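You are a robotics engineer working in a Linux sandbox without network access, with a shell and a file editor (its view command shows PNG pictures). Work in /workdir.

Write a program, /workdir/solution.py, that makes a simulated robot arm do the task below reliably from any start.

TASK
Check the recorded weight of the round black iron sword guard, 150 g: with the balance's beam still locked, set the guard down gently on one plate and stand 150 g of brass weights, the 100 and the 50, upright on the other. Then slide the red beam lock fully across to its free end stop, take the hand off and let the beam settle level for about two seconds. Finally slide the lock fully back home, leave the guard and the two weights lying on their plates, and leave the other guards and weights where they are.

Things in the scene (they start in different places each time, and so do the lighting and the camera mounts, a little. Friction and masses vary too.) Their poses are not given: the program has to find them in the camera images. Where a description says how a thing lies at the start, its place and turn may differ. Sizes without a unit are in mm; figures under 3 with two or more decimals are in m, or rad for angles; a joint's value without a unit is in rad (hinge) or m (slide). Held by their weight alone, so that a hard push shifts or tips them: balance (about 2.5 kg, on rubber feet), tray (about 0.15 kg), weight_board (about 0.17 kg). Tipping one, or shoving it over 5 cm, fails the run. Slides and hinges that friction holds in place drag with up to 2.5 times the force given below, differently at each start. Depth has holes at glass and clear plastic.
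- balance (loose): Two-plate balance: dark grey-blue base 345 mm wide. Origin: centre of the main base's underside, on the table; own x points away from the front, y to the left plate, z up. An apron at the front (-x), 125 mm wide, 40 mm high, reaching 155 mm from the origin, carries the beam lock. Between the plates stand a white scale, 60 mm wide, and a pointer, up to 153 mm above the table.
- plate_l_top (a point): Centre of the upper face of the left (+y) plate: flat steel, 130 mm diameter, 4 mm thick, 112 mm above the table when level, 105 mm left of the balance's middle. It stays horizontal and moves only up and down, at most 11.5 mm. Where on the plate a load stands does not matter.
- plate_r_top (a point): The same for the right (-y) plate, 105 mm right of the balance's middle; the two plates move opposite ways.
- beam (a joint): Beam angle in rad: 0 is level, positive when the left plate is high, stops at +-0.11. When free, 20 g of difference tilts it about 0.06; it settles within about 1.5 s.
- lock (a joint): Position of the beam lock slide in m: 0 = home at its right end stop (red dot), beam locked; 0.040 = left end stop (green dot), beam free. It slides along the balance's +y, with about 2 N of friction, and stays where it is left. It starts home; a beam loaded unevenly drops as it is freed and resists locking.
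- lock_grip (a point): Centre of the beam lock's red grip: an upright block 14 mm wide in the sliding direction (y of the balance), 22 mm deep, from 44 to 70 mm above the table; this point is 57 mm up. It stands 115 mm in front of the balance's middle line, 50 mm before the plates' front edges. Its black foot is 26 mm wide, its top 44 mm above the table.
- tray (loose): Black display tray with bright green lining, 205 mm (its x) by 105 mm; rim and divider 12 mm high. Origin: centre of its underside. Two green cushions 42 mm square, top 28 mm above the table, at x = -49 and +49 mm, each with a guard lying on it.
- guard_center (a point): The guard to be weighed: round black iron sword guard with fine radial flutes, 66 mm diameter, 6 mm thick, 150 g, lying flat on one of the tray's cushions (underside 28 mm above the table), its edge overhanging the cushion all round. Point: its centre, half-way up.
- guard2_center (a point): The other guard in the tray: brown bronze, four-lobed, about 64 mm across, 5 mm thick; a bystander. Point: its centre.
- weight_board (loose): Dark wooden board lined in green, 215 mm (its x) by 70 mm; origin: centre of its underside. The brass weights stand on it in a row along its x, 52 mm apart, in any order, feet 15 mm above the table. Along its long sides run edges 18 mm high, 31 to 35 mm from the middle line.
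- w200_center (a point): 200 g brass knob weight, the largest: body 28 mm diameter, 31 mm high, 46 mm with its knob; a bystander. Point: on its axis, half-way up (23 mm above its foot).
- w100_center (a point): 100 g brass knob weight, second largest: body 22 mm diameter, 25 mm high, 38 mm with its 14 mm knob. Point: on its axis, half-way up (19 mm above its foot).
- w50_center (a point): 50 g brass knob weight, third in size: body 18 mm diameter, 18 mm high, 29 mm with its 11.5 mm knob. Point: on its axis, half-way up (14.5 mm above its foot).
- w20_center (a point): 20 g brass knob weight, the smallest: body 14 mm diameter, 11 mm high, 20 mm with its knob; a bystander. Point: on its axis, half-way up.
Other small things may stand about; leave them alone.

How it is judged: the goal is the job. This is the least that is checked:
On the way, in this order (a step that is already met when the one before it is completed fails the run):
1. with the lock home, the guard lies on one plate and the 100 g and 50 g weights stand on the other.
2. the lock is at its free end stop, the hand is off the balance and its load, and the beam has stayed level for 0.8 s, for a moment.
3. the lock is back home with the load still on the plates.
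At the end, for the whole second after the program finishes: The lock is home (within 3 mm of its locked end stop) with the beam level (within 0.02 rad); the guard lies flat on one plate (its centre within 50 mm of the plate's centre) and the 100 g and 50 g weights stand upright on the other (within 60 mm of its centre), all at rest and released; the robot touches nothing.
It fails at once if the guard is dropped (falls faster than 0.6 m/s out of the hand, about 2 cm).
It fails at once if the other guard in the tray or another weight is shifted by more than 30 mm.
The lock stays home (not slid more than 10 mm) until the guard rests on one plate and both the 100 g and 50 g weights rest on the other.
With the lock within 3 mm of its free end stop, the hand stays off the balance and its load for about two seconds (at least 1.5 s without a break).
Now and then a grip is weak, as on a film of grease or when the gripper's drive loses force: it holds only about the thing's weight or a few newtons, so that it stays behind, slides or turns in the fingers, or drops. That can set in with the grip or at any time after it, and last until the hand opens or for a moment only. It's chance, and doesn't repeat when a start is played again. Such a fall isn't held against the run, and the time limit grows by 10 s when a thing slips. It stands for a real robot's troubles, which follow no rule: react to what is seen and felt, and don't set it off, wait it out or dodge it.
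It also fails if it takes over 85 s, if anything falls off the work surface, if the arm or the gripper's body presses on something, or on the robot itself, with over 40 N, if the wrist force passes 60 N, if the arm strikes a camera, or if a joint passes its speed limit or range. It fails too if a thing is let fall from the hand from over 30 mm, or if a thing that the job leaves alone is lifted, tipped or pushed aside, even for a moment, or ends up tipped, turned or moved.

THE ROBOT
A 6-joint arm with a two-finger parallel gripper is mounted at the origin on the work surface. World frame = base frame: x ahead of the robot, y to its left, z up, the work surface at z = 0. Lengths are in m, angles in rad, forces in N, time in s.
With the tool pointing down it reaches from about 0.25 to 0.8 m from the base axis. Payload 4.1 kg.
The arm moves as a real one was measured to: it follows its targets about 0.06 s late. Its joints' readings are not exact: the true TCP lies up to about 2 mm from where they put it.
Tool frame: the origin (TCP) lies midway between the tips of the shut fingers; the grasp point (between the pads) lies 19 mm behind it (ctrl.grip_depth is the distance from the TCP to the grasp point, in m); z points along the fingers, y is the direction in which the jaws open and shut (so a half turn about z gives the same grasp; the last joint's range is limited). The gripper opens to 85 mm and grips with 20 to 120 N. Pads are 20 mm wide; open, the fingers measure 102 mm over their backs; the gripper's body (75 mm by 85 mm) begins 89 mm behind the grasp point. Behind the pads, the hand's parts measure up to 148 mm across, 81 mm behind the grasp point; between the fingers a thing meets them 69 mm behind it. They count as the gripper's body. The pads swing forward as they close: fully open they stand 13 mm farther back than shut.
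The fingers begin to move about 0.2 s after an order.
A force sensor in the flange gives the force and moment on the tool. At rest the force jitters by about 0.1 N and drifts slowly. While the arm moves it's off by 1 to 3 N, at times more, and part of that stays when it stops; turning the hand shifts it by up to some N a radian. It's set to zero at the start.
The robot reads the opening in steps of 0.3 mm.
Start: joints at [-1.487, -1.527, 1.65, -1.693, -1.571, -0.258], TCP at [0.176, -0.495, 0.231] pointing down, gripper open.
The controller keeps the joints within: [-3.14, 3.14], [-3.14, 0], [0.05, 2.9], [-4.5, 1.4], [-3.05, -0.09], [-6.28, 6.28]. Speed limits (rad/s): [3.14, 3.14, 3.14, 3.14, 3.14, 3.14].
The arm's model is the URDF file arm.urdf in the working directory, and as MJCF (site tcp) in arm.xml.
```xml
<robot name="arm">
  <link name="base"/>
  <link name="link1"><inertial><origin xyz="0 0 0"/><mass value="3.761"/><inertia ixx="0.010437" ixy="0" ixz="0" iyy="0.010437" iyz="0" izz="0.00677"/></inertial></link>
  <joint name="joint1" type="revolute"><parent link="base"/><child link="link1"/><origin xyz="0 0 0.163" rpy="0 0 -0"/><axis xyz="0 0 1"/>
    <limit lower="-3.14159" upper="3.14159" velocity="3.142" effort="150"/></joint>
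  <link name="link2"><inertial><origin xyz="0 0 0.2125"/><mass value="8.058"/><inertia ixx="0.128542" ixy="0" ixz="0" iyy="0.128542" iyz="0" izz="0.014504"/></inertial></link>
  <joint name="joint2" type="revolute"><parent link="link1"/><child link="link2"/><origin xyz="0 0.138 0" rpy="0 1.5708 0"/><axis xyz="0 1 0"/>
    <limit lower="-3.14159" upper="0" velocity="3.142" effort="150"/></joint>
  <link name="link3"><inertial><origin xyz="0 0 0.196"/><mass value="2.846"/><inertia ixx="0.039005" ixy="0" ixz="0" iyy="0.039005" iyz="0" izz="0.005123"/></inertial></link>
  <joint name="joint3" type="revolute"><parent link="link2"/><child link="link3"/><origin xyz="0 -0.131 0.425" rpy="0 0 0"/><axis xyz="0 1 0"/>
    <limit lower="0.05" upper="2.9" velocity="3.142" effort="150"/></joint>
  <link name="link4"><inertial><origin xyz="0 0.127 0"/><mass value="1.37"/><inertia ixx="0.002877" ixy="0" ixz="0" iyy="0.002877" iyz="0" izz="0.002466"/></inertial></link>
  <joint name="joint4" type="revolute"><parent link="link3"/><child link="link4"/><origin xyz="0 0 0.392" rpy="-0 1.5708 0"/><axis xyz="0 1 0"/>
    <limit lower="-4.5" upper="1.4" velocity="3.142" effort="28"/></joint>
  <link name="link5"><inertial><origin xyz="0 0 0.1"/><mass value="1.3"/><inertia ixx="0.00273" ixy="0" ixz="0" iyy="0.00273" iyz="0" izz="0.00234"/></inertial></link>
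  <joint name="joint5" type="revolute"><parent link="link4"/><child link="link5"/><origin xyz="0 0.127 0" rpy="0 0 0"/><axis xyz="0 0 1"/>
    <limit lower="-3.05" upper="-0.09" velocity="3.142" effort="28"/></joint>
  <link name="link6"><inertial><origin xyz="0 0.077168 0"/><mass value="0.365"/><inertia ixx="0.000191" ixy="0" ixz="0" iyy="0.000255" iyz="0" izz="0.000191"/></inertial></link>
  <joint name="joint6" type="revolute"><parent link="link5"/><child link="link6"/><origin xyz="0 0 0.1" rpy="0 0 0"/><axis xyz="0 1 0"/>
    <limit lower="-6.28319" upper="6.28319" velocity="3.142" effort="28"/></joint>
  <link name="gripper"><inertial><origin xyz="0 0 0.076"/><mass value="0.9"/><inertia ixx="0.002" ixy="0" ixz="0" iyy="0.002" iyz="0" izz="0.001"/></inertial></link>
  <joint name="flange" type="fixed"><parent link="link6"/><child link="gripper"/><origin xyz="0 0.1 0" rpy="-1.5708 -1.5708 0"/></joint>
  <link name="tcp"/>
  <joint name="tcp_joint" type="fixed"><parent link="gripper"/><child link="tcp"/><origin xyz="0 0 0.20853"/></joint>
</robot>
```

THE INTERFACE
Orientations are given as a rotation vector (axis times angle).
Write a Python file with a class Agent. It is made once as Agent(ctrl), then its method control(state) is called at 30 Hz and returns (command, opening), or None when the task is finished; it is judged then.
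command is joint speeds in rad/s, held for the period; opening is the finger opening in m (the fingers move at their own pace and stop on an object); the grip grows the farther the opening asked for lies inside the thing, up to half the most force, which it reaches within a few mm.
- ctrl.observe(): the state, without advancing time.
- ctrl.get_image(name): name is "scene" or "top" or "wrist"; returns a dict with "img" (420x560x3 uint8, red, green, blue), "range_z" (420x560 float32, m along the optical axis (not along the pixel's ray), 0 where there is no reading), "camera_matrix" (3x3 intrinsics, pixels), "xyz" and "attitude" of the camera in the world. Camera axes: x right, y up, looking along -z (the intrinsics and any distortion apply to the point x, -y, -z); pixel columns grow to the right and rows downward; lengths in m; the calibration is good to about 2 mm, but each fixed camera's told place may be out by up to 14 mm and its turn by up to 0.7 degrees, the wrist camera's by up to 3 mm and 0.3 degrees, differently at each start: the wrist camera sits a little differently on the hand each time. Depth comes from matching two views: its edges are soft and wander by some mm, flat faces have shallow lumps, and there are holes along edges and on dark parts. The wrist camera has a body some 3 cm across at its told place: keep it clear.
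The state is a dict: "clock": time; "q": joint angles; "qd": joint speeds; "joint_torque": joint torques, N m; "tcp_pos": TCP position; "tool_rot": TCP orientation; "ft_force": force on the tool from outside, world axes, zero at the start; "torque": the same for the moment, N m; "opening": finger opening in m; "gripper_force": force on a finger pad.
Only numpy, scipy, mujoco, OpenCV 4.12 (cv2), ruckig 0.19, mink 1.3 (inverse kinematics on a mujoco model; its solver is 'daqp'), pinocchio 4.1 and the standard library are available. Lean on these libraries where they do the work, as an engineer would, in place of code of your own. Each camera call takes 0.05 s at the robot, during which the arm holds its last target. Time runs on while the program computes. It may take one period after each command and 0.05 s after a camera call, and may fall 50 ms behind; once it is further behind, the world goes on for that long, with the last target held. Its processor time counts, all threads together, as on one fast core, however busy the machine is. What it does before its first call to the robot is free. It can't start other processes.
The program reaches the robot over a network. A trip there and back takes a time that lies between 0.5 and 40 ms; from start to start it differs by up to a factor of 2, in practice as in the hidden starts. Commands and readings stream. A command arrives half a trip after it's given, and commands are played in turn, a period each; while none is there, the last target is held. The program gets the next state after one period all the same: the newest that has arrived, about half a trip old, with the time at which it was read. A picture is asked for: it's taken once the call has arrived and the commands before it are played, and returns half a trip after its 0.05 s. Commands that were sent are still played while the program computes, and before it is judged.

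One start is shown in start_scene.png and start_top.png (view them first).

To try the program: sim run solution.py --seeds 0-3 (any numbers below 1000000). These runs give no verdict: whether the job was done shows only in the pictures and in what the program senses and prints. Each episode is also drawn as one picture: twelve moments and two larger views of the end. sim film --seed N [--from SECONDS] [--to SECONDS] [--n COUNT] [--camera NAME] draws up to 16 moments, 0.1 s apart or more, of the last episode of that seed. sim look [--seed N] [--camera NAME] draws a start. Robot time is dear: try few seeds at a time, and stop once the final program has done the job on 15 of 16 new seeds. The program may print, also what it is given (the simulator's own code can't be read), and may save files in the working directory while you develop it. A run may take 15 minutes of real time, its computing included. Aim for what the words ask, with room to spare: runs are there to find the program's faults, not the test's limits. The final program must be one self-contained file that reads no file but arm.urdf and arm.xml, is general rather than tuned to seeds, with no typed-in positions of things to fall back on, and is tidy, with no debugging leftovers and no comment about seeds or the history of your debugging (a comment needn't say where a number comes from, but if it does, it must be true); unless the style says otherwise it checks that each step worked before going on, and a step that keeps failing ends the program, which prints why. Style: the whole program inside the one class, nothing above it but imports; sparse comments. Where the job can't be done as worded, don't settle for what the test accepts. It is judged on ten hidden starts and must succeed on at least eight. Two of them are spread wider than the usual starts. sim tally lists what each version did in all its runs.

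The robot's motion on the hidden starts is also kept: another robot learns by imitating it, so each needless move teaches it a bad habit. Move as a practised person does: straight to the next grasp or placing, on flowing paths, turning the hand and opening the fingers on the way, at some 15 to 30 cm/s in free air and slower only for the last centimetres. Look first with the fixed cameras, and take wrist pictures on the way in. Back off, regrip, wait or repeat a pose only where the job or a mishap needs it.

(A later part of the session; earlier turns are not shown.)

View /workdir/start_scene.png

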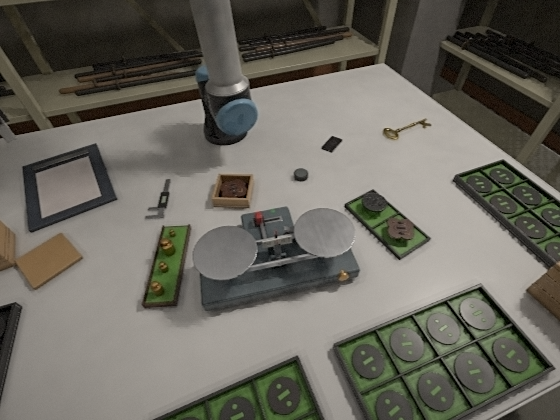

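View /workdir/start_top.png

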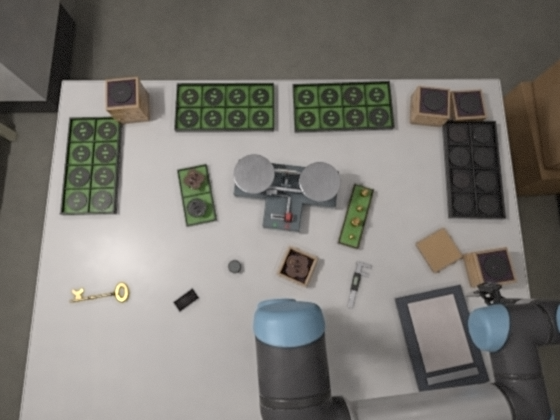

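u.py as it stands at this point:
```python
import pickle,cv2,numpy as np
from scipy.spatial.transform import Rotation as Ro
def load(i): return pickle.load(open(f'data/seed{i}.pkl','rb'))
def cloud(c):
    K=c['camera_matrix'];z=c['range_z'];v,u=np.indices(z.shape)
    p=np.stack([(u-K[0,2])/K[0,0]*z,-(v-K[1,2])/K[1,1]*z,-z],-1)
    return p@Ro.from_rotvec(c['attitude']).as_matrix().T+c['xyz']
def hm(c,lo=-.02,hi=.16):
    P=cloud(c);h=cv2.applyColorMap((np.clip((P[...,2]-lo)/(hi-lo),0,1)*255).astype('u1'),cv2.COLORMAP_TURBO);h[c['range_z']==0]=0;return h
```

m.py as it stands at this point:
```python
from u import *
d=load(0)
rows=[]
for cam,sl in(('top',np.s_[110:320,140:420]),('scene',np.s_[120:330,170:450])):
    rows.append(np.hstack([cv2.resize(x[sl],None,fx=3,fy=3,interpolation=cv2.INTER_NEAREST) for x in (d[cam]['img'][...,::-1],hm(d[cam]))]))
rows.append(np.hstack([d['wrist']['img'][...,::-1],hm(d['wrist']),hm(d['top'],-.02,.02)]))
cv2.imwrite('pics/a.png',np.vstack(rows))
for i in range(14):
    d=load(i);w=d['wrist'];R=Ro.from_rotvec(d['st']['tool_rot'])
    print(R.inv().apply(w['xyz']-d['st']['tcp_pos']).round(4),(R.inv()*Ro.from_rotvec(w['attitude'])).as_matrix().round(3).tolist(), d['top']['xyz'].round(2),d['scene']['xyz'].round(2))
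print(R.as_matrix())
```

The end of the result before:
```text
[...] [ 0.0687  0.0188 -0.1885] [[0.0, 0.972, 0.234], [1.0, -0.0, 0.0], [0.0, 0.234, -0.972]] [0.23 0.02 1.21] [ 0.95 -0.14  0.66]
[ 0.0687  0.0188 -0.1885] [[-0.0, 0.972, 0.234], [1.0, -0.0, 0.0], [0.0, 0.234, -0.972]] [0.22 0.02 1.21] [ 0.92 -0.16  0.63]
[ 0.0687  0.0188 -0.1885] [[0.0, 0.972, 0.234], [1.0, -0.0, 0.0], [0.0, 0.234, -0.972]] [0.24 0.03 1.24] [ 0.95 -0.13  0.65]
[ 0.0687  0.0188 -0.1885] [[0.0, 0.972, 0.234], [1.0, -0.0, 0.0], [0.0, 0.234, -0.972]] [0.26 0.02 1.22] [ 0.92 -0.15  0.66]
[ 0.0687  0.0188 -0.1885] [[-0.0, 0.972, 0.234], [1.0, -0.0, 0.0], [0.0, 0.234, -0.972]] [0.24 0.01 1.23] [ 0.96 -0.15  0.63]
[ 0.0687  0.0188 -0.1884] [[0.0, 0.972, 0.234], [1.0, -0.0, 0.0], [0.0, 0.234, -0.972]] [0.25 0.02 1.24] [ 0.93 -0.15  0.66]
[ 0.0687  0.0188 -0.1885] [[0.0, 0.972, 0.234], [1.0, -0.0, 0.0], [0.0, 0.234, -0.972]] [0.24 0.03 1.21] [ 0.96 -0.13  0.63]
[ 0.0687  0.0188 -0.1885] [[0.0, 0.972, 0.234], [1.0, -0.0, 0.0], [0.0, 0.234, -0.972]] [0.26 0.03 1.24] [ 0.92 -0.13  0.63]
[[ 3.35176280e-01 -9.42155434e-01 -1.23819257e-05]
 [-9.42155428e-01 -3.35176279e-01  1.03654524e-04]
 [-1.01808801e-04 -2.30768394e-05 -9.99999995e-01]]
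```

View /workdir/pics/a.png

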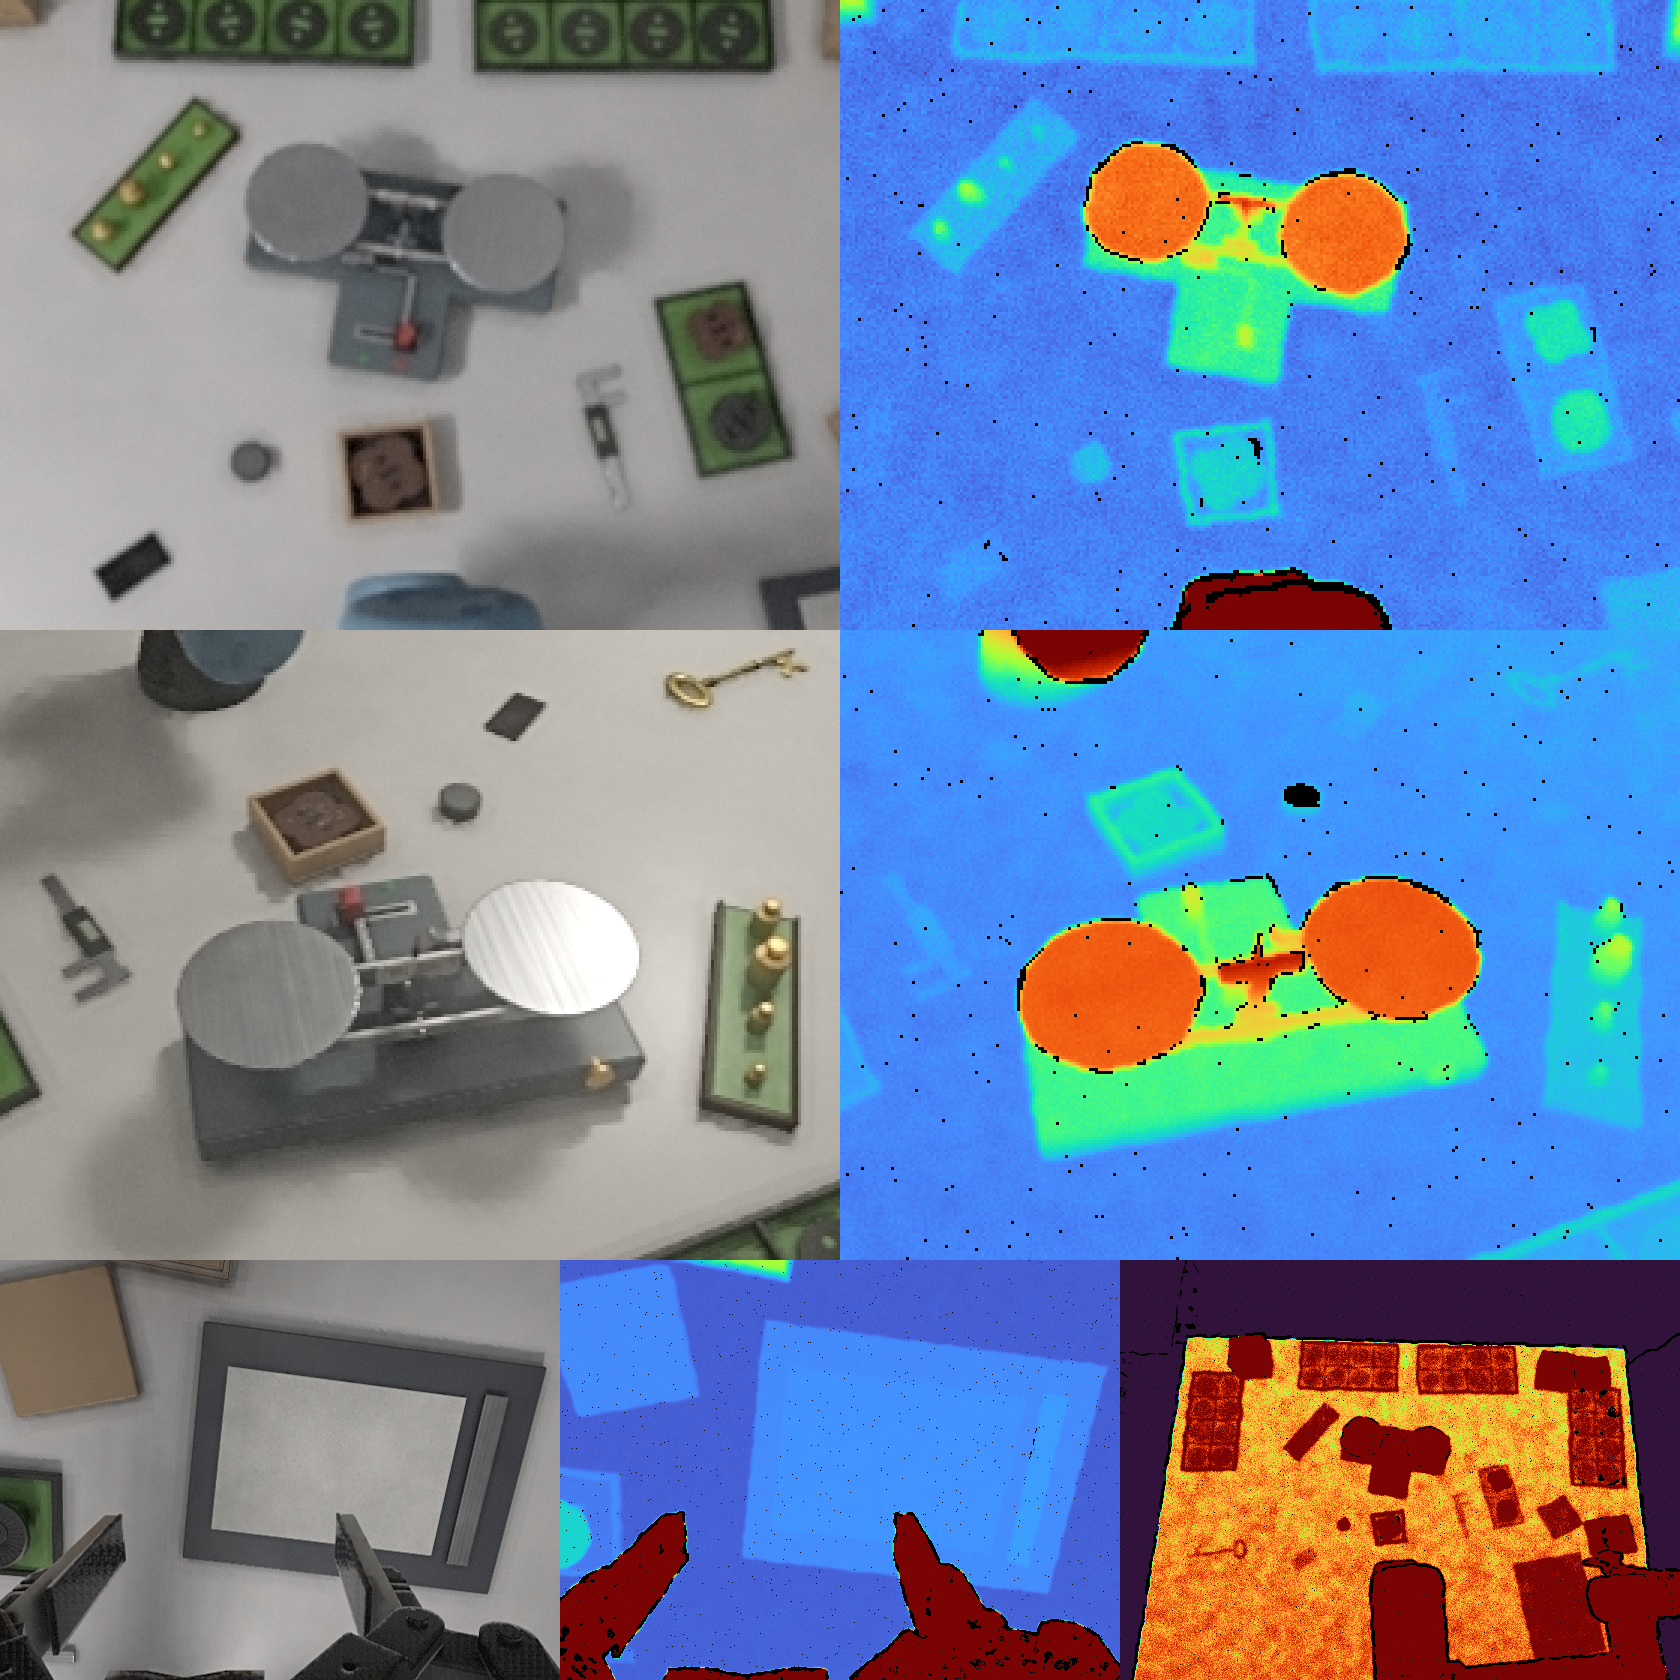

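```bash
cd /workdir; cat > m.py <<'E'
from u import *
rows=[]
for i in range(14):
    d=load(i);w=d['wrist'];R=Ro.from_rotvec(d['st']['tool_rot'])
    W=cloud(w);P=(W-d['st']['tcp_pos'])@R.as_matrix()*1000
    ok=w['range_z']>0
    out=[]
    for s in(-1,1):
        m=ok&(P[...,2]<10)&(P[...,2]>-45)&(s*P[...,1]>30)&(s*P[...,1]<60)&(abs(P[...,0])<25)
        p=P[m]
        q=p[(p[:,2]>-40)&(p[:,2]<-20)]
        inner=q[abs(q[:,0]-np.median(q[:,0]))<5]
        out.append([len(p),np.median(inner[:,1]),*np.percentile(q[:,0],[3,97]),np.percentile(p[:,2],99)])
    t=W[ok&(abs(W[...,2])<.006)]
    c=np.linalg.lstsq(np.c_[t[:,:2]-d['st']['tcp_pos'][:2],np.ones(len(t))],t[:,2],rcond=None)[0]
    print(i,np.round(out,1).tolist(),(c*1000).round(1))
    if i<4:
        im=np.zeros((400,1600,3),'u1')
        p=P[ok&(P[...,2]<10)]
        for a in p: 
            cv2.circle(im,(int(400+a[1]*5),int(350+a[2]*4)),0,(255,255,255));
            if a[2]>-50: cv2.circle(im,(int(1200+a[1]*5),int(200-a[0]*5)),0,(255,255,255))
        rows.append(im)
rows=rows[:2]+[cv2.resize(np.hstack([load(i)['wrist']['img'][240:,:400,::-1] for i in (0,1)]),None,fx=2,fy=2),cv2.resize(np.hstack([load(i)['wrist']['img'][240:,:400,::-1] for i in (2,3)]),None,fx=2,fy=2)]
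cv2.imwrite('pics/a.png',np.vstack(rows))
E
python m.py
```

View /workdir/pics/a.png

```text
0 [[1975.0, -41.7, -12.8, 7.6, 1.4], [1134.0, 45.5, -12.2, 7.7, 3.0]] [-1.2  3.6 -0.1]
1 [[2039.0, -44.3, -11.2, 8.2, -0.7], [1068.0, 43.1, -13.4, 8.2, 6.8]] [-4.3  2.8  0.2]
2 [[2108.0, -41.7, -13.0, 7.5, -1.6], [1111.0, 45.1, -13.4, 7.5, 1.1]] [-7.   0.7 -0.6]
3 [[2026.0, -42.5, -10.2, 9.7, -2.2], [1082.0, 45.0, -9.7, 9.6, 6.2]] [-3.4  3.4  0.1]
4 [[2174.0, -42.4, -11.0, 9.9, -0.7], [1209.0, 44.6, -11.9, 10.1, 2.8]] [-3.9  2.6 -3. ]
5 [[2062.0, -41.5, -8.0, 12.1, -2.3], [1155.0, 45.3, -9.7, 11.7, 1.5]] [-5.2  1.  -0.8]
6 [[1963.0, -42.0, -11.4, 9.0, -2.9], [1109.0, 46.2, -13.0, 9.3, 3.3]] [-4.   3.2 -0.1]
7 [[2125.0, -43.2, -10.4, 9.1, -3.0], [1120.0, 44.5, -12.0, 9.6, 2.3]] [-6.9  3.8 -0.5]
8 [[1971.0, -43.4, -11.0, 8.9, -0.3], [1086.0, 44.2, -11.7, 8.9, -0.9]] [-7.4  1.3  0.1]
9 [[2039.0, -41.2, -10.5, 9.7, -2.2], [1150.0, 45.9, -11.7, 9.7, 3.2]] [-4.9 -2.   0.8]
10 [[2137.0, -44.3, -12.2, 7.6, -3.4], [1117.0, 43.2, -12.0, 7.8, -2.6]] [-2.4  2.2 -2.7]
11 [[2069.0, -41.5, -12.5, 7.4, -3.6], [1198.0, 46.1, -13.4, 7.3, 7.2]] [-9.1  0.5 -1.5]
12 [[1819.0, -42.5, -10.1, 10.2, -3.4], [1114.0, 44.5, -11.3, 10.3, 2.5]] [-2.9  2.9  2.2]
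13 [[1985.0, -40.5, -10.1, 9.6, 0.5], [1136.0, 46.5, -11.4, 9.7, 1.5]] [-6.3 -2.1  1.3]
```

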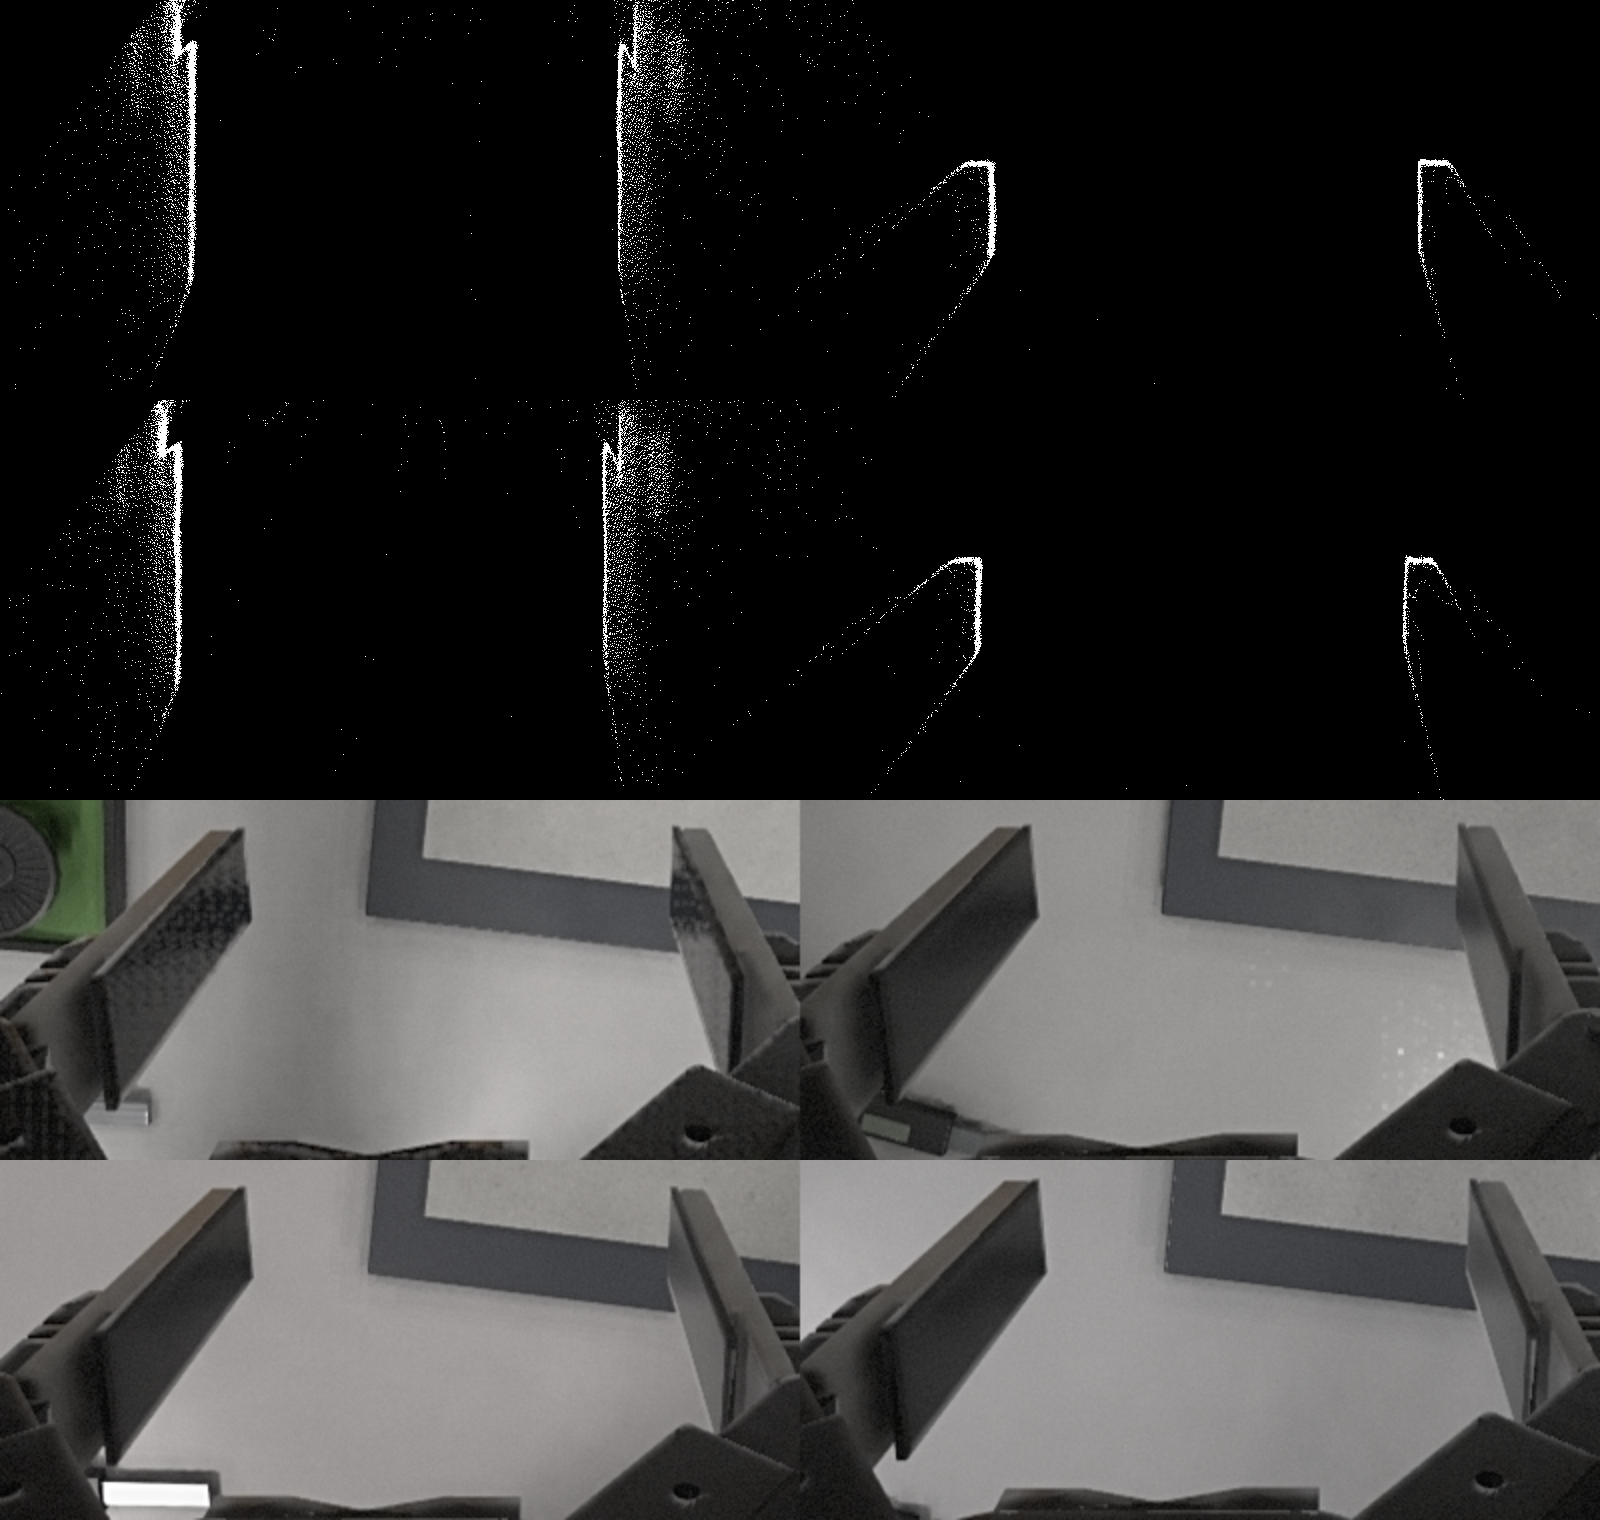

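```bash
cd /workdir; cat > m.py <<'E'
from u import *
res=[]
for i in range(14):
    d=load(i);w=d['wrist'];R=Ro.from_rotvec(d['st']['tool_rot'])
    W=cloud(w);P=(W-d['st']['tcp_pos'])@R.as_matrix()*1000
    ok=w['range_z']>0
    p=P[ok&(P[...,2]<10)]
    q=p[(p[:,2]>-55)&(p[:,2]<-22)&(abs(p[:,0])<5)]
    yl=np.median(q[q[:,1]<0,1]);yr=np.median(q[q[:,1]>0,1]);dy=(yl+yr)/2
    p=p-[0,dy,0]
    q=p[(p[:,2]>-55)&(p[:,2]<-22)&(abs(abs(p[:,1])-46.5)<1.5)&(p[:,0]>0)]
    dx=np.median(q[:,0])-10
    p=p-[dx,0,0]
    q=p[(p[:,2]>-80)&(p[:,2]<-66)&(abs(p[:,1]+45)<.8)&(abs(p[:,0])<8)]
    t=W[ok&(abs(W[...,2])<.006)]
    c=np.linalg.lstsq(np.c_[t[:,:2]-d['st']['tcp_pos'][:2],np.ones(len(t))],t[:,2],rcond=None)[0]
    # tip: pixels on left pad face, ray-intersect
    cam=R.inv().apply(w['xyz']-d['st']['tcp_pos'])*1000-[dx,dy,0]
    f=p[(p[:,2]>-30)&(p[:,2]<8)&(p[:,1]<0)]
    r=f-cam; h=cam+r*((-(yr-yl)/2-cam[1])/r[:,1])[:,None]
    h=h[abs(h[:,0])<7]
    res.append([dx,dy,yr-yl,len(q),np.median(q[:,2]),np.percentile(h[:,2],98),c[2]*1000]);print(i,np.round(res[-1],1))
    if i==0:
        im=np.zeros((900,1600,3),'u1')
        for a in p: 
            cv2.circle(im,(int(400+a[1]*5),int(800+a[2]*6)),0,(255,255,255)); cv2.circle(im,(int(1200+a[0]*6),int(800+a[2]*6)),0,(255,255,255))
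        for z in range(0,-130,-10): cv2.putText(im,str(z),(820,800+z*6),0,.5,(0,255,0))
        cv2.imwrite('pics/a.png',im)
print(np.mean(res,0),np.std(res,0))
E
python m.py
cat > m2.py <<'E'
from u import *
rows=[]
for i in range(12):
    c=load(i)['top'];im=c['img'].astype('f4');r,g,b=im.transpose(2,0,1)
    gr=(g-np.maximum(r,b))/(g+10); br=(r-b)/(r+10)
    o=np.zeros((420,560,3),'u1');o[...,1]=np.clip(gr*700,0,255);o[...,2]=np.clip(br*450,0,255)
    rows.append(cv2.resize(o[110:310,130:430],None,fx=1.8,fy=1.8))
cv2.imwrite('pics/b.png',np.vstack([np.hstack(rows[i*3:i*3+3]) for i in range(4)]))
E
python m2.py
```

View /workdir/pics/a.png

View /workdir/pics/b.png

```text
0 [-2.60e+00  1.20e+00  8.55e+01  4.86e+02 -7.63e+01 -1.57e+01 -1.00e-01]
1 [-2.10e+00 -1.70e+00  8.55e+01  4.39e+02 -7.71e+01 -1.52e+01  2.00e-01]
2 [ -2.9   0.7  85.1 514.  -75.4 -14.2  -0.6]
3 [-6.00e-01  3.00e-01  8.53e+01  5.11e+02 -7.67e+01 -1.60e+01  1.00e-01]
4 [-3.00e-01  3.00e-01  8.54e+01  5.33e+02 -7.41e+01 -1.28e+01 -3.00e+00]
5 [  1.5   1.   85.4 700.  -75.3 -14.7  -0.8]
6 [-1.20e+00  1.10e+00  8.59e+01  4.10e+02 -7.69e+01 -1.71e+01 -1.00e-01]
7 [-1.10e+00 -6.00e-01  8.52e+01  5.21e+02 -7.57e+01 -1.47e+01 -5.00e-01]
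8 [-1.50e+00 -8.00e-01  8.53e+01  3.90e+02 -7.58e+01 -1.50e+01  1.00e-01]
9 [ -0.7   1.5  85.3 445.  -76.2 -14.6   0.8]
10 [ -2.6  -1.6  85.6 661.  -74.7 -14.2  -2.7]
11 [ -3.1   1.3  85.7 304.  -74.4 -13.4  -1.5]
12 [ 0.00e+00  2.00e-01  8.50e+01  3.98e+02 -7.68e+01 -1.76e+01  2.20e+00]
13 [ -0.7   1.9  85.  414.  -75.9 -15.5   1.3]
[-1.28162382e+00  3.39444901e-01  8.53653385e+01  4.80428571e+02
 -7.58063466e+01 -1.50411171e+01 -3.23434476e-01] [  1.24273629   1.08813015   0.23823553 102.03760811   0.90887481
   1.25110294   1.35395265]
```

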